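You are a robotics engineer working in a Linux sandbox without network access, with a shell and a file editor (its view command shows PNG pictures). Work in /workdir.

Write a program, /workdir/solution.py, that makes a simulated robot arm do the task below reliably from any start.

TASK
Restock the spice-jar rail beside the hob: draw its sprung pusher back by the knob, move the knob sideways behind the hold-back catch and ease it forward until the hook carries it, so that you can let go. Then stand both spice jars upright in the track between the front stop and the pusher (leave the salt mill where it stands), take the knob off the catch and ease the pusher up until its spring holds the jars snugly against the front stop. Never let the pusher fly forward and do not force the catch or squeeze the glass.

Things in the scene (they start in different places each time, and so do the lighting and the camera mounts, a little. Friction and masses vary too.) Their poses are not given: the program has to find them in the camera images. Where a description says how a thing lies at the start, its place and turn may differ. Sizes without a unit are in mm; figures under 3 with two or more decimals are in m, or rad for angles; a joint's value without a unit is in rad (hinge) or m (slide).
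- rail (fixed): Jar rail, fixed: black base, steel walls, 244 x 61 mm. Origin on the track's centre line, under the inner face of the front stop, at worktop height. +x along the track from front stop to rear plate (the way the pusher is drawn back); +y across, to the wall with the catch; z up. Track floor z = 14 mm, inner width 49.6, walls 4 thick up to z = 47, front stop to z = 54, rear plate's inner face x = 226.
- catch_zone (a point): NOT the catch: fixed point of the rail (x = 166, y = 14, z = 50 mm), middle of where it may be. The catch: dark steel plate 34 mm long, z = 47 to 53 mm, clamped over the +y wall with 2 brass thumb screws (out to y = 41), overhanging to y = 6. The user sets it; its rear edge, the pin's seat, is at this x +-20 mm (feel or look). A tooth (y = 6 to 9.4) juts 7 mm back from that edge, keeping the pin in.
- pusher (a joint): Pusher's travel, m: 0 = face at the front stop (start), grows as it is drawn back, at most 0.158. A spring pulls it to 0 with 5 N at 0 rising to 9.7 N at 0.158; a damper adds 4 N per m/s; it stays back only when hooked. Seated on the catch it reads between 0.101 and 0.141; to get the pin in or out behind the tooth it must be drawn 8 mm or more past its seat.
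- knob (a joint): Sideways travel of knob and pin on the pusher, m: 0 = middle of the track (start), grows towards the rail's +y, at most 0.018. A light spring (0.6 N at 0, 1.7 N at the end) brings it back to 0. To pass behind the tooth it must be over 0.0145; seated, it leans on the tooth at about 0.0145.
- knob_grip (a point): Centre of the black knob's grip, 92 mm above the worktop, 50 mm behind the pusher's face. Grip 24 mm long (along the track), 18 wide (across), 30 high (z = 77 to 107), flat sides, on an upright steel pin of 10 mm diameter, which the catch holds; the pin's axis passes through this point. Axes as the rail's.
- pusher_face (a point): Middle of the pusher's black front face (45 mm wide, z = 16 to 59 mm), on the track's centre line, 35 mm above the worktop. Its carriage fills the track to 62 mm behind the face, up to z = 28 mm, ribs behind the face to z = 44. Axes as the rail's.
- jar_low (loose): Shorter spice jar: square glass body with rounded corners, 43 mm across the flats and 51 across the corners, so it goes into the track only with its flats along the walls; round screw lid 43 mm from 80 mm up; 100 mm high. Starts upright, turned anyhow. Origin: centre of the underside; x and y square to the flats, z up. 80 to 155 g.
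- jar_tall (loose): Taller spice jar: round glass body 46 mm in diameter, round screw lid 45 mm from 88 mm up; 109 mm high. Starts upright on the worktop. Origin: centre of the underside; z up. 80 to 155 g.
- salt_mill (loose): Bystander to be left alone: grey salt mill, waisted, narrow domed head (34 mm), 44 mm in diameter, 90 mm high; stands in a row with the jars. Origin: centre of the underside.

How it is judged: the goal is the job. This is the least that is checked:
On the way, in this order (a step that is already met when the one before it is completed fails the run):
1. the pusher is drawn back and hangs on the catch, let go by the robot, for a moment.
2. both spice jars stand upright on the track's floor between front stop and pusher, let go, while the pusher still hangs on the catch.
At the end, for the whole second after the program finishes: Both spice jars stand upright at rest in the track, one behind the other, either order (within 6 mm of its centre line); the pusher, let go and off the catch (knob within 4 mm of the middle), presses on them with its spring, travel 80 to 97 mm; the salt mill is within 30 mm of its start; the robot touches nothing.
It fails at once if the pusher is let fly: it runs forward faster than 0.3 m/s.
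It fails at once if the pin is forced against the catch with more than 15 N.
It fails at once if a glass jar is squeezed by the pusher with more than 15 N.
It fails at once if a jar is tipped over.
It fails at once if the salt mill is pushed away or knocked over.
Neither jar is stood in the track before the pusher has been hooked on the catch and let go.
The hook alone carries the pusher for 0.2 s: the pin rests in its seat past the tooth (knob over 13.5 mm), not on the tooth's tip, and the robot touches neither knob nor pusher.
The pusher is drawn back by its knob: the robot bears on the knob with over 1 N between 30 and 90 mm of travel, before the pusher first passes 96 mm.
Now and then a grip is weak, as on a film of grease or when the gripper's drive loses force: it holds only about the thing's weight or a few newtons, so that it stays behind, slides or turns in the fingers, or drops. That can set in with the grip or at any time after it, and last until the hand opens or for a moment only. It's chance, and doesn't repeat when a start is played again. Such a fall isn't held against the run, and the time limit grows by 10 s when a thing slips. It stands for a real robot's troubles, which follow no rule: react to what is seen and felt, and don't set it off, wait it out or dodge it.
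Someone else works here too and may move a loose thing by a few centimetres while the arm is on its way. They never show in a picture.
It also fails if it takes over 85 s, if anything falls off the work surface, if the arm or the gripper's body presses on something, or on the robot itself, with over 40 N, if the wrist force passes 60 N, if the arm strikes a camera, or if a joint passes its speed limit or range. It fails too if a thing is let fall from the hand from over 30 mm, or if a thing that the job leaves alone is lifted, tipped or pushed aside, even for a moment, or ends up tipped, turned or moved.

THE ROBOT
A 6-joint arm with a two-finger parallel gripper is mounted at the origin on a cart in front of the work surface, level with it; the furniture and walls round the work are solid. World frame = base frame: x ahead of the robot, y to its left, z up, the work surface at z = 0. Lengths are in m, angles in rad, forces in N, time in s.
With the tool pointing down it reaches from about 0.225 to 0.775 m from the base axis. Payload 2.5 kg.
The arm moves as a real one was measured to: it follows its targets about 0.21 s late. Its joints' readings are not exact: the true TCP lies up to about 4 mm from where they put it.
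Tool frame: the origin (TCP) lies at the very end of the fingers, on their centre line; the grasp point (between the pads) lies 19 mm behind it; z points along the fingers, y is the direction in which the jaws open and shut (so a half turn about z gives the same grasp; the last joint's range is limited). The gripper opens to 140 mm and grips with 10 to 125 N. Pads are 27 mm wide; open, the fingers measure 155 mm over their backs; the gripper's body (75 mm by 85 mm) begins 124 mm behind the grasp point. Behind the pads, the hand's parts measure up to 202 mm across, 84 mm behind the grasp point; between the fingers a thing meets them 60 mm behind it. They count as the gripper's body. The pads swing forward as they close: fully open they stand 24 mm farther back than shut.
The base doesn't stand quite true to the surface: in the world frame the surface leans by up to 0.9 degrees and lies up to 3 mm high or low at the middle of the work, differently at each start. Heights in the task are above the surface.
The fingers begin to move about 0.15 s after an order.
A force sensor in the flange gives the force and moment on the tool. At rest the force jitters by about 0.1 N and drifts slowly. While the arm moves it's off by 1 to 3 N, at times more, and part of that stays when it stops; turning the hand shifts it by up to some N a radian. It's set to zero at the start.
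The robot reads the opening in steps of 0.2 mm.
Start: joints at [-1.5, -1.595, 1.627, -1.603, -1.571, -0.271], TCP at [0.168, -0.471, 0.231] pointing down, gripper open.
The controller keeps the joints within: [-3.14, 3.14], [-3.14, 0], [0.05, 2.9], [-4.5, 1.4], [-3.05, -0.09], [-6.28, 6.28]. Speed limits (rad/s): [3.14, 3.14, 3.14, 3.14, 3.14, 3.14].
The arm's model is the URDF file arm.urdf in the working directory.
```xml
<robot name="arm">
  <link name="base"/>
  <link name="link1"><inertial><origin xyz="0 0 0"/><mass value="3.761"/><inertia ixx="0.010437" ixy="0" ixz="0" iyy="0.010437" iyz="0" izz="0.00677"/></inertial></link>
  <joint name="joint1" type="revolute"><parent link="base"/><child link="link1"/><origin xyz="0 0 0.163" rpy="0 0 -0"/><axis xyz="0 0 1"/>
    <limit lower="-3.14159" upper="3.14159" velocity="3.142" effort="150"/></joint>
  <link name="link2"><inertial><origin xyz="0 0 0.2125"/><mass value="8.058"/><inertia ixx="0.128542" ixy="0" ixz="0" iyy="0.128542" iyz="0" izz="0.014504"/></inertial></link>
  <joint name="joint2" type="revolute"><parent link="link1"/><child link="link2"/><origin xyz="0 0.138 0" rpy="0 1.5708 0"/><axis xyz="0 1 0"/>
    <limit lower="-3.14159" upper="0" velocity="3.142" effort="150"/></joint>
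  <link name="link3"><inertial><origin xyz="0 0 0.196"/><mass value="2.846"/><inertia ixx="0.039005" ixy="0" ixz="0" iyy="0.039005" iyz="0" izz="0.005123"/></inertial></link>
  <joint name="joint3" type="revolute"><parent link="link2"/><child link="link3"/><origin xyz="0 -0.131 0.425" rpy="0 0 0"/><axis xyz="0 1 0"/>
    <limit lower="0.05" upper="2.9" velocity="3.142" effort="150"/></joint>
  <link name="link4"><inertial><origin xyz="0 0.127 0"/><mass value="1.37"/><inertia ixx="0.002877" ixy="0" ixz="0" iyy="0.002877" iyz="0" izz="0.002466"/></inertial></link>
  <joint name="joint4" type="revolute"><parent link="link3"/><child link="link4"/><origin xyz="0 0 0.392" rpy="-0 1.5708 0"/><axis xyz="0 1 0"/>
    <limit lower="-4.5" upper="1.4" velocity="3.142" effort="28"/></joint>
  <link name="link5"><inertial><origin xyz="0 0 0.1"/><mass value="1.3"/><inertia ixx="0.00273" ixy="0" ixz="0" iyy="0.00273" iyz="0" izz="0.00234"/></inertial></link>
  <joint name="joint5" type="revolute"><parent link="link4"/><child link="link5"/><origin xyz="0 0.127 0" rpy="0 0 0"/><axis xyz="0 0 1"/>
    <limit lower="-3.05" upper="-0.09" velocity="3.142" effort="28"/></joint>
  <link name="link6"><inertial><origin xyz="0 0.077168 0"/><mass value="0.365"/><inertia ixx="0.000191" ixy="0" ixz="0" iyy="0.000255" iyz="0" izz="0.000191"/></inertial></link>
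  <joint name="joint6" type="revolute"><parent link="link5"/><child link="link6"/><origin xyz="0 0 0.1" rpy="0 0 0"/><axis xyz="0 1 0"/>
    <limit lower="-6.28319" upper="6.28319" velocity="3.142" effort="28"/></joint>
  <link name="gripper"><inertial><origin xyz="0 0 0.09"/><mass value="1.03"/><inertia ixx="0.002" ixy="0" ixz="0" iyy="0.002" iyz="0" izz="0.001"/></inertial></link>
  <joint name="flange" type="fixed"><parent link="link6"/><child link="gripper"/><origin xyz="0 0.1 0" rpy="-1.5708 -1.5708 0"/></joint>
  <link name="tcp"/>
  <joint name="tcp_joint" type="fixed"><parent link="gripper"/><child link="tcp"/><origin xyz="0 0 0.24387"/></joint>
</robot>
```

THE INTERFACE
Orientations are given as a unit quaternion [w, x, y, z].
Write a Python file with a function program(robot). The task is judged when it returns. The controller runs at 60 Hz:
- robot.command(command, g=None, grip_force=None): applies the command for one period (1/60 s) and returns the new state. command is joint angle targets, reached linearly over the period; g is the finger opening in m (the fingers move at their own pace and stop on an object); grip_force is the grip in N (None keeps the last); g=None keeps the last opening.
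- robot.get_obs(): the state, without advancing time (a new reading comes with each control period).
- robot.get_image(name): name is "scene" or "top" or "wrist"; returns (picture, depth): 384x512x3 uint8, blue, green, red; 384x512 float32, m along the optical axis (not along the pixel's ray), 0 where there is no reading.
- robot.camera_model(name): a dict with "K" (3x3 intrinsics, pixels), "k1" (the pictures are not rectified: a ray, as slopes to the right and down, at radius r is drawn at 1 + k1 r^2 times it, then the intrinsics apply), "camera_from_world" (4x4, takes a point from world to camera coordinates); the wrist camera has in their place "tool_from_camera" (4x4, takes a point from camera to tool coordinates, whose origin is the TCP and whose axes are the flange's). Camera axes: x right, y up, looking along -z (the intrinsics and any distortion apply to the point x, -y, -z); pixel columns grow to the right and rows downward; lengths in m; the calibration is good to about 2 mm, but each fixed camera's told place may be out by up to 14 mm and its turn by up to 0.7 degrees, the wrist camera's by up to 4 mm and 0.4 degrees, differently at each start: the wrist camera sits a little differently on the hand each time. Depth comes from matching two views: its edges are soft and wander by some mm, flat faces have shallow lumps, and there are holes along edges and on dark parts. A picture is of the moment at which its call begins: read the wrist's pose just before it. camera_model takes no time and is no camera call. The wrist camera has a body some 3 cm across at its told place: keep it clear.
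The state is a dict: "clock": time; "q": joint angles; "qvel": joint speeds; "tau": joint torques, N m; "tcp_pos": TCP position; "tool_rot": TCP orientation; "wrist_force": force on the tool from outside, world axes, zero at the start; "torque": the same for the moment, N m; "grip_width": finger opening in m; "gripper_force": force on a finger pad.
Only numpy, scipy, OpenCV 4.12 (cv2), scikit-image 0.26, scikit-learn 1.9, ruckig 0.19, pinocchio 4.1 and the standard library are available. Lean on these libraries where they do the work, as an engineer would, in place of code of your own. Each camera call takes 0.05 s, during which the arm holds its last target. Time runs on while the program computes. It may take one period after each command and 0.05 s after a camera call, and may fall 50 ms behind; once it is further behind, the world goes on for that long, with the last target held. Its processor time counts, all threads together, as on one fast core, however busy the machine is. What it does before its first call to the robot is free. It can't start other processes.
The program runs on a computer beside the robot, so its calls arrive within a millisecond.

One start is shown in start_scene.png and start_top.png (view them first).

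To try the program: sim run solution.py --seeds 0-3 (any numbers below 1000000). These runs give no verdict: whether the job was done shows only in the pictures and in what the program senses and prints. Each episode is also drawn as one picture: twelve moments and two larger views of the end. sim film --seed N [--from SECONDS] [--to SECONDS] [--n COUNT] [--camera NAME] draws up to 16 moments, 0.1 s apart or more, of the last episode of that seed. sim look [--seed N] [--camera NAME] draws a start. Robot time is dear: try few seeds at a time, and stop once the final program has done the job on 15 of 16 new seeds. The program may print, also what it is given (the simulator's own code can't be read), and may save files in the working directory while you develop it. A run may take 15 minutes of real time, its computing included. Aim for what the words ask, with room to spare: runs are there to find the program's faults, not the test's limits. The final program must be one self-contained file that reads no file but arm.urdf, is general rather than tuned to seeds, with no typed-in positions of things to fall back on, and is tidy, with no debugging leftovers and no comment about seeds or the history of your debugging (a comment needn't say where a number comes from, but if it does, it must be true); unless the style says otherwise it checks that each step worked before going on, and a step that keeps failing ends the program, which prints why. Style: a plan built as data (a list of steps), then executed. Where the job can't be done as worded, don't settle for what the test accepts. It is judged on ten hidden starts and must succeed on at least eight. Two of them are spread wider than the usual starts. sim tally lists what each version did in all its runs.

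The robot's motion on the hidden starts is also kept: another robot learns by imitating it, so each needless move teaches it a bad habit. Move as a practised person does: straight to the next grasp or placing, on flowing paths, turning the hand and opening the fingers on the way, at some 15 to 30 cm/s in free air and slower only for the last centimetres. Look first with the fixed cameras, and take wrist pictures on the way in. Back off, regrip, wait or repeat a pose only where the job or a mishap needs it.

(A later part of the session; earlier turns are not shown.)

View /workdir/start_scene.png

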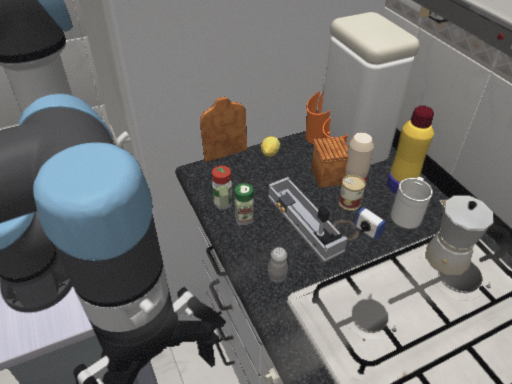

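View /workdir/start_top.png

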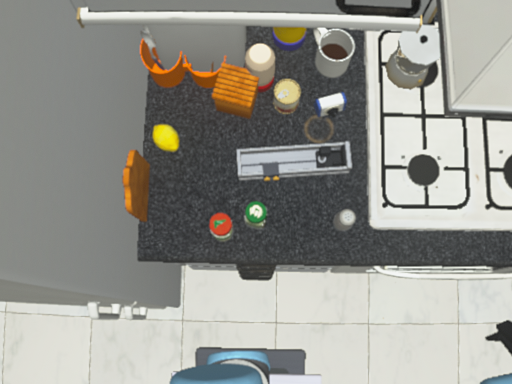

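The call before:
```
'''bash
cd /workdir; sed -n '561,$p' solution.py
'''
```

```text
        along, across = np.arange(0.006, 0.222, 0.005), np.arange(-0.024, 0.025, 0.004)
        edges = [(RAIL_X[0], y, STOP_Z, -1, 0, 0) for y in across] + [(RAIL_X[1], y, REAR_Z, 1, 0, 0) for y in across]
        for side in (1, -1):
            # From nearly straight above, a wall's edge merges with the base below it.
            if not -0.012 < side * eye[1] - RAIL_HALF < 0.03:
                edges += [(x, side * RAIL_HALF, WALL_Z, 0, side, 0) for x in along]
        edges, line = np.array(edges), np.array([(x, 0, FLOOR_Z, 0, 1, 0) for x in along])
        features = np.vstack([edges, line])
        points, normals = features[:, :3], features[:, 3:]
        frame = self.rail_frame()
        sweep = view.sweep(apply(frame, points)) @ frame[:3, :3]
        rays = points - apply(np.linalg.inv(frame), view.pose[:3, 3])
        sweep -= rays * sweep[:, 2:] / rays[:, 2:]
        A = np.c_[normals[:, :2], np.cross(points, normals)[:, 2], (sweep * normals).sum(axis=1)]
        # The joints' errors change as the arm moves, so the rail may seem to drift from picture to picture.
        self.rail_covariance += np.diag([0.0004, 0.0004, 0.001, 0.3 * self.lag]) ** 2
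        total = np.zeros(4)
        for reach in (0.004, 0.002):
            frame = self.rail_frame()
            offsets, seen = np.hstack([view.edges(frame, edges[:, :3], edges[:, 3:], reach, self.lag),
                                       view.edges(frame, line[:, :3], line[:, 3:], reach, self.lag, line=True)])
            seen = seen > 0
            if seen.sum() < 8:
                return
            estimate, covariance = robust_fit(A[seen], offsets[seen] + A[seen] @ total, 0.0006, self.rail_covariance)
            step, total = estimate - total, estimate
            self.rail_pose = np.r_[self.to_world(step[:2]), self.rail_pose[2] + step[2]]
            self.lag = np.clip(self.lag + step[3], 0.0, 0.02)
        self.rail_covariance = covariance

    def find_seat(self, view):
        """Finds the catch plate by its height, then its rear edge in the colour picture."""
        x, y = self.to_rail(self.footing(view.band(CATCH_Z - 0.003, CATCH_Z + 0.004))).T
        x = x[(y > 0.011) & (y < 0.022) & (x > SEAT_RANGE[0] - 0.045) & (x < SEAT_RANGE[1] + 0.012)]
        if len(x) < 60:
            return
        front, rear = np.percentile(x, [3, 97])
        if abs(rear - front - 0.94 * CATCH_LENGTH) > 0.004:
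            return
        seat = (front + rear + CATCH_LENGTH) / 2
        points = np.array([(seat, y, CATCH_Z) for y in np.arange(0.011, 0.028, 0.0015)])
        forwards = np.tile([-1.0, 0, 0], (len(points), 1))
        offsets, seen = view.edges(self.rail_frame(), points, forwards, 0.003, self.lag)
        self.seats.append(seat - (np.median(offsets[seen]) if seen.sum() > 2 else 0.0))

    def find_knob(self, view):
        """The knob's place in the rail's frame, or None."""
        xy = self.to_rail(self.footing(view.band(KNOB_TOP - 0.004, KNOB_TOP + 0.003)))
        hand = self.to_rail(self.arm.position[:2])
        reach = min(self.arm.width / 2 - 0.001, 0.03)
        xy = xy[(np.abs(xy[:, 0] - hand[0]) < reach) & (np.abs(xy[:, 1] - 0.009) < 0.025)]
        return np.percentile(xy, [5, 95], axis=0).mean(axis=0) if len(xy) > 80 else None

    def track_jar(self, view, jar):
        """Finds the jar's lid, level and at its height over the worktop or over the track's floor."""
        found = []
        for base in (0.0, FLOOR_Z):
            top = base + jar.height
            for points in view.patches(top - 0.004, top + 0.004, level=True):
                centre, diameter, filled = circle_round(self.footing(points))
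                in_hand = self.held is not None and np.linalg.norm(centre - self.arm.position[:2]) < 0.025
                if (-0.0065 < diameter - jar.lid < 0.002 and filled > 0.55 and self.floor_at(centre) == base
                        and abs(np.median(points[:, 2]) - top) < 0.0025 and not in_hand):
                    found.append((np.linalg.norm(centre - jar.xy), centre, base))
        moved, centre, base = min(found, key=lambda f: f[0], default=(np.inf, None, None))
        if moved < 0.15:
            jar.xy, jar.base, jar.seen_at = centre, base, self.arm.time
            if jar.square and base == 0:
                self.track_flats(view, jar, moved > 0.008)

    def track_flats(self, view, jar, afresh):
        """Turns the outline of the square body until it fits the points on the jar's sides."""
        xy = self.footing(view.band(0.012, 0.072)) - jar.xy
        xy = xy[np.abs(np.linalg.norm(xy, axis=1) - 0.023) < 0.008][::2]
        yaws, corner = np.radians(np.arange(0, 90, 2)), 0.0118
        if afresh or jar.yaw is None:
            self.flat_misfit = np.zeros(len(yaws))
        if len(xy) < 40:
            return
        beyond = np.abs([turned(xy, -yaw) for yaw in yaws]) - (jar.width / 2 - corner)
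        distance = np.linalg.norm(np.maximum(beyond, 0), axis=2) + np.minimum(beyond.max(axis=2), 0)
        misfit = np.minimum(np.abs(distance - np.median(distance, axis=1, keepdims=True)), 0.003).mean(axis=1)
        self.flat_misfit = 0.6 * self.flat_misfit + misfit * (np.ptp(misfit) / misfit.min()) ** 2
        jar.yaw = yaws[self.flat_misfit.argmin()]

    def track_mill(self, view):
        for points in view.patches(self.mill.height - 0.012, self.mill.height + 0.02):
            centre, diameter, filled = circle_round(self.footing(points))
            if (abs(diameter - self.mill.lid) < 0.006 and filled > 0.7 and np.linalg.norm(centre - self.mill.xy) < 0.08
                    and abs(np.percentile(points[:, 2], 95) - self.mill.height) < 0.004):
                self.mill.xy, self.mill.seen_at = centre, self.arm.time

    def lid_in_hand(self, view):
        """Centre of the held jar's lid in the tool's frame and the jar's lean between the pads, or None."""
        x, y, z = apply(np.linalg.inv(self.arm.tool()), view.points[::2, ::2][view.valid[::2, ::2]]).T
        between = (np.abs(y) < 0.012) & (np.abs(x) < 0.015) & (z > -0.075) & (z < 0.005)
        if between.sum() < 50:
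            return None
        top = between & (z < np.median(z[between]) + 0.004)
        (lean, level), _ = robust_fit(np.c_[x[top], np.ones(top.sum())], z[top], 0.0007, np.eye(2))
        # Along the lid's middle, as far as it goes without a break: the next jar's lid may be close by.
        along = np.sort(x[(np.abs(y) < 0.005) & (np.abs(x) < 0.04) & (np.abs(z - level - lean * x) < 0.002)])
        along = max(np.split(along, np.flatnonzero(np.diff(along) > 0.003) + 1), key=len)
        if len(along) < 30:
            return None
        middle = np.percentile(along, [2, 98]).mean()
        return np.array([middle, 0.0, level + lean * middle]), np.arctan(lean)


# ---------------------------------------------------------------- skills

class Job:
    """The steps' actions and recoveries. An action raises StepFailed if its check does not pass."""

    def __init__(self, arm, scene):
        self.arm, self.scene = arm, scene
        self.lane = 0.0             # the hand's y in the rail's frame that has the gripped knob in the middle
        self.hang = np.zeros(2)     # the held jar's underside along the tool's x and z

    # Getting about

    def height(self):
        return self.arm.position[2] - self.scene.surface(self.arm.position[:2])

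    def pushed(self, limit, axis=None):
        """A condition: the wrist force has changed by more than the limit from now on."""
        start = self.arm.force(6)
        if axis is None:
            return lambda: np.linalg.norm(self.arm.force(3) - start) > limit
        return lambda: (self.arm.force(3) - start) @ axis > limit

    def travel(self, goal, speed, radius, hang=0.0, but=None):
        """Starts the lowest short way to the goal: up, across (bowed round tall things) and down, blended."""
        arm, scene = self.arm, self.scene
        start, obstacles = arm.goal, scene.obstacles(but)
        low, tall = obstacles[obstacles[:, 2] < TOO_TALL], obstacles[obstacles[:, 2] >= TOO_TALL]
        low_tree, tall_tree, shares = cKDTree(low[:, :2]), cKDTree(tall[:, :2]), np.linspace(0, 1, 21)
        line = goal[:2] - start[:2]
        # Right at its ends the way is known to be free, so the margin grows from there.
        room = radius + np.minimum(MARGIN, 0.4 * np.linalg.norm(line) * np.minimum(shares, 1 - shares))
        options = []
        for bend in (0, 0.1, -0.1, 0.2, -0.2, 0.35, -0.35):
            bow = bend * turned(line, np.pi / 2)
            path = start[:2] + np.outer(shares, line) + np.outer(4 * shares * (1 - shares), bow)
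            floor = np.array([low[near, 2].max(initial=0.0) + scene.surface(xy)
                              for xy, near in zip(path, low_tree.query_ball_point(path, room))]) + MARGIN + hang
            crowding = np.maximum(0.08 - tall_tree.query(path)[0], 0).sum()
            heights = np.maximum.accumulate(floor[::-1])[::-1]
            too_high = max((heights - scene.headroom(path)).max(), 0) if floor.max() > LOOKOUT_Z else 0.0
            cost = max(floor.max(), goal[2]) + 0.4 * np.linalg.norm(bow) + 0.5 * crowding + 10 * too_high
            options.append((cost, bow, floor))
        _, bow, floor = min(options, key=lambda option: option[0])
        top = max(floor.max() + 0.003, goal[2])
        rise, delay = max(top - start[2], 0.0), 0.0
        across = Stroke(goal - start + UP * (top - goal[2] - rise), speed, bow)
        # The first and last 2 mm across may be covered at any height.
        slack = min(0.002 / max(np.linalg.norm(line), 0.04 * abs(goal[3] - start[3]), 1e-6), 0.5)
        passing = across.time_at(np.clip(shares, slack, 1 - slack))
        if rise > 0:
            arm.add(Stroke(UP * rise, min(speed, 5 * rise)))
        while delay < 1.0 and any(arm.target(delay + t)[2] < z for t, z in zip(passing, floor)):
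            delay += 2 * PERIOD
        arm.add(across, delay)
        if top > goal[2]:
            fall = Stroke(UP * (goal[2] - top), min(0.15, 4 * (top - goal[2])))
            arm.add(fall, delay + max((passing - fall.time_at((top - floor) / (top - goal[2]))).max(), 0.0))

    def correct(self, pose):
        distance = np.linalg.norm((pose - self.arm.goal)[:3])
        self.arm.move(pose, np.clip(5 * distance, 0.02, 0.2))

    def home_in(self, aim, notice=lambda view: None):
        """Follows the strokes under way, correcting their end with wrist pictures, until nearly there."""
        arm = self.arm

        def nearly_there():
            away = arm.goal - arm.target()
            return np.linalg.norm(away[:2]) < 0.008 and abs(away[3]) < 0.1

        for _ in range(20):
            arm.run(0.35, nearly_there)
            notice(self.scene.look())
            self.correct(aim())
            if nearly_there():
                return
        raise StepFailed("the target does not stand still")

    def rise(self, height):
        arm = self.arm
        arm.move(arm.goal + UP * max(self.scene.surface(arm.goal[:2]) + height - arm.goal[2], 0.0), 0.2)

    def stand_back(self, xy, distance):
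        """Looks at a point from a distance behind it, if there is room: the fingers hide nothing ahead of them."""
        arm, scene = self.arm, self.scene
        spot = xy - turned([distance, 0.0], arm.goal[3])
        if self.clearance(scene.obstacles() - np.r_[spot, LOOKOUT_Z - JAR_TCP_Z], arm.goal[3]) > MARGIN:
            self.travel(scene.pose(spot, LOOKOUT_Z, arm.goal[3]), FREE_SPEED, HAND_RADIUS)
            arm.finish(0.1)
            scene.look()

    # The knob

    def knob_pose(self, x, y, height=KNOB_TCP_Z):
        yaw = wrap(self.scene.rail_pose[2] - np.pi / 2, np.pi)
        return self.scene.pose(self.scene.to_world([x, y]), height, yaw)

    def along_track(self):
        return self.scene.rail_frame()[:3, 0]

    def grip_knob(self):
        arm, scene = self.arm, self.scene
        hooked = scene.knob[1] > 0.01
        # A little to the rear, so that closing draws the pusher back and cannot press it onto a stop,
        # and a little against the coming sideways move, so that a slip leaves the knob on the pads.
        x, y = scene.knob + [0.003, 0.003 if hooked else -0.003]

        def notice(view):
            if scene.rail_refined and not hooked:
                scene.find_seat(view)

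        hover = KNOB_TOP + 0.025
        self.travel(self.knob_pose(x, y, hover), FREE_SPEED, HAND_RADIUS)
        arm.run(arm.time_left(), lambda: self.height() > hover - 0.01)
        arm.fingers(KNOB_OPENING)
        arm.run(arm.time_left() - 1.3)
        self.home_in(lambda: self.knob_pose(x, y, hover), notice)
        if not (scene.rail_refined and scene.seats):
            raise StepFailed("the wrist camera does not show the rail and its catch")
        arm.move(self.knob_pose(x, y), 0.14)
        blocked = self.pushed(10, UP[:3])
        arm.run(0.25, blocked)
        notice(scene.look())
        self.correct(self.knob_pose(x, y))
        if not arm.finish(0.0, blocked):
            raise StepFailed("the fingers were blocked on the way down")
        arm.close(KNOB_FORCE, rate=0.15)
        self.lane = y - scene.knob[1]
        self.check_knob_grip()

    def check_knob_grip(self):
        if not self.arm.gripping(KNOB_LENGTH):
            raise StepFailed(f"no firm grip on the knob (fingers at {self.arm.width * 1000:.0f} mm)")

    def leave_knob(self):
        """Recovery: lets the knob back onto its stop and opens the hand; stands back if the catch is not yet found."""
        arm, scene = self.arm, self.scene
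        arm.fingers(KNOB_OPENING, rate=0.05)
        arm.finish(0.7)
        if not scene.seats:
            self.stand_back(scene.to_world([np.mean(RAIL_X), 0.0]), 0.07)

    def knob_stroke(self, settle, limit, trouble):
        """Runs out a move of the gripped knob, stopping if the grip goes or the force changes by the limit."""
        jammed = self.pushed(limit)
        if not self.arm.finish(settle, lambda: jammed() or not self.arm.gripping(KNOB_LENGTH)):
            self.check_knob_grip()
            raise StepFailed(trouble)

    def draw_back(self):
        arm, scene = self.arm, self.scene
        end, lane = scene.seated_x + PAST_SEAT, self.lane - 0.0003
        arm.move(self.knob_pose(end, lane), 0.12)
        if arm.time_left() > 0.8 and not arm.run(0.5, lambda: not arm.gripping(KNOB_LENGTH)):
            scene.look()
            self.correct(self.knob_pose(end, lane))
        self.knob_stroke(0.12, 12, "the pusher jams")

    def ease_forward(self, x, y, speed):
        """Starts the knob forward on the front finger, the other one clear, to a little past x."""
        self.arm.fingers(KNOB_SLACK, rate=0.04)
        self.arm.move(self.knob_pose(x + (KNOB_SLACK - KNOB_LENGTH) / 2 - 0.004, y), speed)

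    def hook(self):
        arm, scene = self.arm, self.scene
        y = self.lane + HOOK_Y
        arm.move(self.knob_pose(scene.seated_x + PAST_SEAT, y), 0.05)
        self.knob_stroke(0.1, 9, "the pin does not pass behind the tooth")
< truncated lines 278-293 >
..."the pusher does not come off its seat")
        arm.move(self.knob_pose(end, self.lane), 0.05)
        self.knob_stroke(0.1, 9, "the pin does not come out from behind the tooth")

    def renew_knob_grip(self):
        """Recovery: slackens the grip, takes the knob past the tooth and to the middle, and grips again."""
        arm, scene = self.arm, self.scene
        arm.halt()
        arm.fingers(arm.width + 0.004, rate=0.03)
        arm.run(0.4)
        end = scene.seated_x + PAST_SEAT
        arm.move(self.knob_pose(end + 0.001, scene.to_rail(arm.goal[:2])[1]), 0.06)
        arm.finish(0.0)
        arm.fingers(KNOB_LENGTH + 0.002, rate=0.04)
        arm.run(2.0, lambda: arm.width < KNOB_LENGTH + 0.003)
        arm.move(self.knob_pose(end + 0.001, self.lane - 0.001), 0.04)
        arm.then(self.knob_pose(end, self.lane), 0.01)
        arm.finish(0.0)
        arm.close(KNOB_FORCE)

    def ease_up(self):
        arm, scene = self.arm, self.scene
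        snug = PIN_BEHIND_FACE + sum(jar.width for jar in scene.jars)
        loaded = arm.force(6)
        # The lane is overshot a little, so that the pin keeps clear of the catch; the slack pad slides.
        self.correct(self.knob_pose(scene.seated_x + PAST_SEAT, self.lane - 0.0008))
        self.ease_forward(snug, self.lane - 0.0008, 0.04)
        if arm.run(min(0.75, arm.time_left() - 0.25), self.pushed(7, self.along_track())):
            arm.halt()
            raise StepFailed("the pin is still on the catch")
        arm.finish(0.15, lambda: (arm.force(3) - loaded) @ self.along_track() > 13)
        relief = (arm.force(6) - loaded) @ self.along_track()
        knob = scene.find_knob(scene.look())
        print("ease", relief, knob, snug)
        if relief < 4 or knob is None or abs(knob[0] - snug) > 0.005 or abs(knob[1]) > 0.004:
            raise StepFailed("the pusher does not rest on the jars")
        scene.knob = knob

    def withdraw(self):
        arm, scene = self.arm, self.scene
        self.rise(KNOB_TOP + 0.035)
        arm.finish(0.15)
        scene.look()
        for jar in scene.jars:
            print("end", jar.name, scene.to_rail(jar.xy), jar.base, jar.seen_at == arm.time)
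            if jar.base == 0 or jar.seen_at < arm.time:
                raise StepFailed(f"the {jar.name} is not seen standing in the track")

    # The jars

    def track_yaw(self):
        """Yaw of the hand with its jaws across the track, the one that keeps the camera to the robot's right."""
        return wrap(self.scene.rail_pose[2] + np.pi / 2, np.pi) - np.pi / 2

    def other_jar(self, jar):
        return next(other for other in self.scene.jars if other is not jar)

    def slot(self, jar):
        """The jar's place along the track: at the front stop, or behind the other jar if that is in."""
        other, front = self.other_jar(jar), 0.0
        if other.base > 0:
            front = self.scene.to_rail(other.xy)[0] + other.width / 2
        room = self.scene.seated_x - PIN_BEHIND_FACE - front - jar.width
        return front + min(JAR_GAP, room / 2) + jar.width / 2

    def stocked(self, jar):
        """Whether the jar stands in the track and leaves room for the other one."""
        other = self.other_jar(jar)
        behind = self.scene.seated_x - PIN_BEHIND_FACE - self.scene.to_rail(jar.xy)[0] - jar.width / 2
        return jar.base > 0 and (other.base > 0 or behind > other.width + 0.005)

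    def clearance(self, near, yaw):
        """Room round the open hand at a jar, given the obstacles relative to the jar's underside."""
        x, y = turned(near[:, :2], -yaw).T
        above, room = near[:, 2] - JAR_TCP_Z, 1.0
        # Pads, finger links, body and camera: height over the TCP, middle along x, half sizes along x and y.
        for level, middle, half_x, half_y in ((0, 0, PAD_HALF_WIDTH, HAND_RADIUS),
                                              (PAD_LENGTH, 0, 0.02, HAND_RADIUS + 0.025),
                                              (0.14, 0, 0.04, 0.07), (0.2, 0.077, 0.025, 0.035)):
            gap = np.hypot(np.maximum(np.abs(x - middle) - half_x, 0), np.maximum(np.abs(y) - half_y, 0))
            room = min(room, gap[above > level - 0.005].min(initial=1.0))
        return room

    def grasp_yaw(self, jar):
        """The yaw with room for the fingers that takes the least turning, on to the track included."""
        now, final = self.arm.goal[3], self.track_yaw()
        if jar.base > 0:
            return final
        near = self.scene.obstacles(but=jar) - np.r_[jar.xy, 0]
        near = near[np.linalg.norm(near[:, :2], axis=1) < 0.15]
        if jar.square and jar.yaw is not None:
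            yaws = final + wrap(jar.yaw - final, np.pi / 2) + np.pi / 2 * np.arange(-1, 2)
        else:
            yaws = np.r_[now, final + np.radians(np.arange(-90, 91, 15))]
        costs = [0.8 * abs(yaw - now) + abs(yaw - final) + 300 * max(0.014 - self.clearance(near, yaw), 0)
                 for yaw in yaws]
        return yaws[np.argmin(costs)]

    def pick(self, jar):
        arm, scene = self.arm, self.scene
        hover = jar.base + max(j.height for j in scene.jars) + 0.024

        def aim():
            return scene.pose(jar.xy, hover, self.grasp_yaw(jar))

        away = aim() - arm.goal
        if np.linalg.norm(away[:2]) > 0.006 or abs(away[3]) > 0.15:
            self.travel(aim(), FREE_SPEED, HAND_RADIUS)
            arm.run(1.0, lambda: self.height() > hover - 0.02)
            arm.fingers(JAR_OPENING)
            self.home_in(aim)
        arm.fingers(JAR_OPENING)
        blocked = self.pushed(8, UP[:3])
        yaw, aimed_at = arm.goal[3], jar.xy
        arm.move(scene.pose(jar.xy, jar.base + JAR_TCP_Z, yaw), 0.15)
        arm.run(0.17)
        scene.look()
        if jar.seen_at < arm.time or np.linalg.norm(jar.xy - aimed_at) > 0.008:
            arm.halt()
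            raise StepFailed(f"the {jar.name} is not where it was")
        self.correct(scene.pose(jar.xy, jar.base + JAR_TCP_Z, yaw))
        if not arm.finish(0.06, blocked):
            raise StepFailed("the fingers were blocked on the way down")
        arm.close(JAR_FORCE)
        print("pick", jar.name, arm.width, jar.xy, jar.yaw, yaw)
        if not arm.gripping(jar.width):
            raise StepFailed(f"no firm, square grip on the {jar.name} (fingers at {arm.width * 1000:.0f} mm)")
        scene.held, self.hang = jar, np.array([0.0, JAR_TCP_Z])

    def measure_hang(self, jar):
        """Measures how the jar hangs in the hand. Returns its lean, or None if it is no longer there."""
        found = self.scene.lid_in_hand(self.scene.look())
        print("hold", round(self.arm.state["clock"], 2), found and np.r_[found], self.arm.width, round(self.arm.state["gripper_force"],1))
        if found is None or self.dropped(jar):
            return None
        lid, lean = found
        self.hang = np.array([lid[0] - jar.height * np.sin(lean), lid[2] + jar.height])
        return lean

    def underside(self):
        return self.height() - self.hang[1]

    def dropped(self, jar):
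        return self.arm.width < jar.width - 0.006

    def check_hold(self, jar):
        lean = self.measure_hang(jar)
        if lean is None:
            raise StepFailed(f"the {jar.name} has left the fingers")
        if self.hang[1] > JAR_TCP_Z + 0.006 or abs(lean) > 0.05 or not self.arm.gripping(jar.width):
            raise StepFailed(f"the {jar.name} slips")

    def holding_pose(self, xy, underside, yaw):
        """Pose of the hand that puts the held jar's underside over a point of the worktop."""
        return self.scene.pose(xy - turned([self.hang[0], 0.0], yaw), underside + self.hang[1], yaw)

    def slot_pose(self, jar, underside, aside=(0.0, 0.0)):
        return self.holding_pose(self.scene.to_world(np.add([self.slot(jar), 0.0], aside)), underside, self.track_yaw())

    def carry(self, jar):
        arm = self.arm
        start, hover = self.height(), PUSHER_Z + MARGIN

        def grip_lost():
            return not arm.gripping(jar.width)

        self.rise(hover + JAR_TCP_Z)
        arm.run(1.0, lambda: self.height() > start + 0.008 or grip_lost())
        self.check_hold(jar)
        # The second jar comes in a little to the rear, clear of the first.
        aside = (0.007 if self.other_jar(jar).base > 0 else 0.0, 0.0)
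        self.travel(self.slot_pose(jar, hover, aside), CARRY_SPEED, jar.radius, self.hang[1], but=jar)
        while arm.time_left() > 0.3:
            arm.run(0.3, grip_lost)
            self.check_hold(jar)
        arm.then(self.slot_pose(jar, PUSHER_Z + 0.003), 0.04)
        arm.run(arm.time_left() - 0.25, grip_lost)
        self.check_hold(jar)
        self.correct(self.slot_pose(jar, PUSHER_Z + 0.003))

    def lower(self, jar, pose_at, floor):
        """Lowers the held jar until it bears on something. True if that is the floor."""
        arm = self.arm
        touched = self.pushed(4, UP[:3])
        if arm.goal[2] > pose_at(floor + 0.0025)[2]:
            arm.move(pose_at(floor + 0.0025), LOWER_SPEED)
        arm.then(pose_at(floor - 0.0015), 0.014, overlap=0.25)
        arm.finish(0.2, lambda: touched() or self.dropped(jar))
        print("lower", self.underside() - floor)
        # A jar that stops early may only have slid down the pads.
        if self.dropped(jar) or (self.underside() > floor + 0.003 and self.measure_hang(jar) is None):
            return False
        return self.underside() < floor + 0.003

    def let_go(self, opening):
        self.arm.fingers(opening)
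        self.arm.run(0.15)
        self.scene.held = None

    def insert(self, jar):
        arm, scene = self.arm, self.scene
        for sideways in (0.0, 0.002, -0.002):
            pose_at = partial(self.slot_pose, jar, aside=(0.0, sideways))
            if sideways:
                self.check_hold(jar)
                arm.move(arm.goal + UP * 0.004, 0.03)
                arm.then(pose_at(self.underside() + 0.004), 0.02)
                arm.finish(0.1)
            if self.lower(jar, pose_at, FLOOR_Z):
                break
        else:
            raise StepFailed(f"the {jar.name} does not go into the track")
        self.let_go(jar.width + 0.013)
        jar.xy = scene.to_world([self.slot(jar), 0.0])
        self.rise(FLOOR_Z + jar.height + MARGIN + 0.003)
        arm.run(0.15)
        scene.look()
        print("stands", scene.to_rail(jar.xy), jar.base, jar.seen_at == arm.time)
        if jar.seen_at < arm.time or not self.stocked(jar):
            raise StepFailed(f"the {jar.name} does not stand in its place")

    def put_down(self, jar):
        """Stands a badly held jar in its slot if it is just over it, or else on the nearest free spot on the way back."""
        arm, scene = self.arm, self.scene
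        here, yaw = arm.goal[:2], arm.goal[3]
        if np.linalg.norm(self.slot_pose(jar, 0.0)[:2] - here) < 0.02 and abs(yaw - self.track_yaw()) < 0.3:
            self.rise(STOP_Z + self.hang[1] if abs(scene.to_rail(here)[1]) > 0.002 else 0.0)
            arm.then(np.r_[self.slot_pose(jar, STOP_Z)[:2], arm.goal[2], self.track_yaw(), arm.goal[4:]], 0.08)
            arm.finish(0.1, lambda: self.dropped(jar))
            if self.dropped(jar) or self.lower(jar, partial(self.slot_pose, jar), FLOOR_Z):
                return
            here = arm.goal[:2]
        spots = np.linspace(here, jar.xy, 20)
        free = cKDTree(scene.obstacles(but=jar)[:, :2]).query(spots)[0] > jar.radius + 0.025
        spot, floor = (spots[free.argmax()], 0.0) if free.any() else (jar.xy, jar.base)
        pose_at = partial(self.holding_pose, spot, yaw=yaw)
        if np.linalg.norm(spot - here) > 0.004 and not self.dropped(jar):
            self.travel(pose_at(floor + 0.015), 0.2, jar.radius, self.hang[1], but=jar)
            arm.finish(0.0, lambda: self.dropped(jar))
        self.lower(jar, pose_at, floor)

    def regain(self, jar):
        """Recovery: sets the jar down if it is still in the hand, lets go, and finds it again."""
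        arm, scene = self.arm, self.scene
        if scene.held is jar:
            arm.halt(coast=0.15)
            arm.run(0.15)
            if self.measure_hang(jar) is not None and self.underside() > scene.floor_at(arm.position[:2]) + 0.003:
                self.put_down(jar)
            jar.xy = arm.position[:2]
        self.let_go(JAR_OPENING)
        arm.finish(0.15)
        scene.look()
        lost_at = jar.xy
        for distance in (0.05, 0.11, -0.05):
            if jar.seen_at < arm.time:
                self.stand_back(lost_at, distance)
        if jar.seen_at < arm.time:
            raise StepFailed(f"the {jar.name} is not seen standing anywhere")


# ---------------------------------------------------------------- the plan

@dataclass
class Step:
    name: str
    action: Callable
    recovery: Callable = None
    back: int = 0                           # how many steps to go back after the recovery
    done: Callable = lambda: False          # true if the step is not needed


def build_plan(job):
    scene = job.scene
    plan = [Step("grip the knob", job.grip_knob, job.leave_knob),
            Step("draw the pusher back", job.draw_back, job.renew_knob_grip),
            Step("hook it on the catch", job.hook, job.renew_knob_grip, back=1)]
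    for jar in sorted(scene.jars, key=lambda jar: np.linalg.norm(jar.xy - scene.to_world(scene.knob))):
        regain, stocked = partial(job.regain, jar), partial(job.stocked, jar)
        plan += [Step(f"pick the {jar.name}", partial(job.pick, jar), regain, 0, stocked),
                 Step(f"carry the {jar.name}", partial(job.carry, jar), regain, 1, stocked),
                 Step(f"stand the {jar.name} in the track", partial(job.insert, jar), regain, 2, stocked)]
    return plan + [Step("grip the knob again", job.grip_knob, job.leave_knob),
                   Step("take it off the catch", job.unhook, job.renew_knob_grip),
                   Step("ease the pusher up to the jars", job.ease_up, job.renew_knob_grip),
                   Step("withdraw", job.withdraw)]


def execute(plan):
    index, failures = 0, Counter()
    while index < len(plan):
        step = plan[index]
        try:
            if not step.done():
                step.action()
            index += 1
        except StepFailed as failure:
            failures[index] += 1
            if step.recovery is None or failures[index] == TRIES:
                raise StepFailed(f"{step.name}: {failure}") from None
            print(f"{step.name}: {failure}; trying again")
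            step.recovery()
            index -= step.back


MODEL = pin.buildModelFromUrdf("arm.urdf")


def program(robot):
    arm = Arm(robot, MODEL)
    try:
        scene = Scene(arm)
        execute([Step("look over the worktop", scene.survey, recovery=arm.tick)])
        execute(build_plan(Job(arm, scene)))
        print("The rail is restocked.")
    except StepFailed as failure:
        arm.halt()
        arm.run(0.3)
        print(f"Stopped: {failure}")
```

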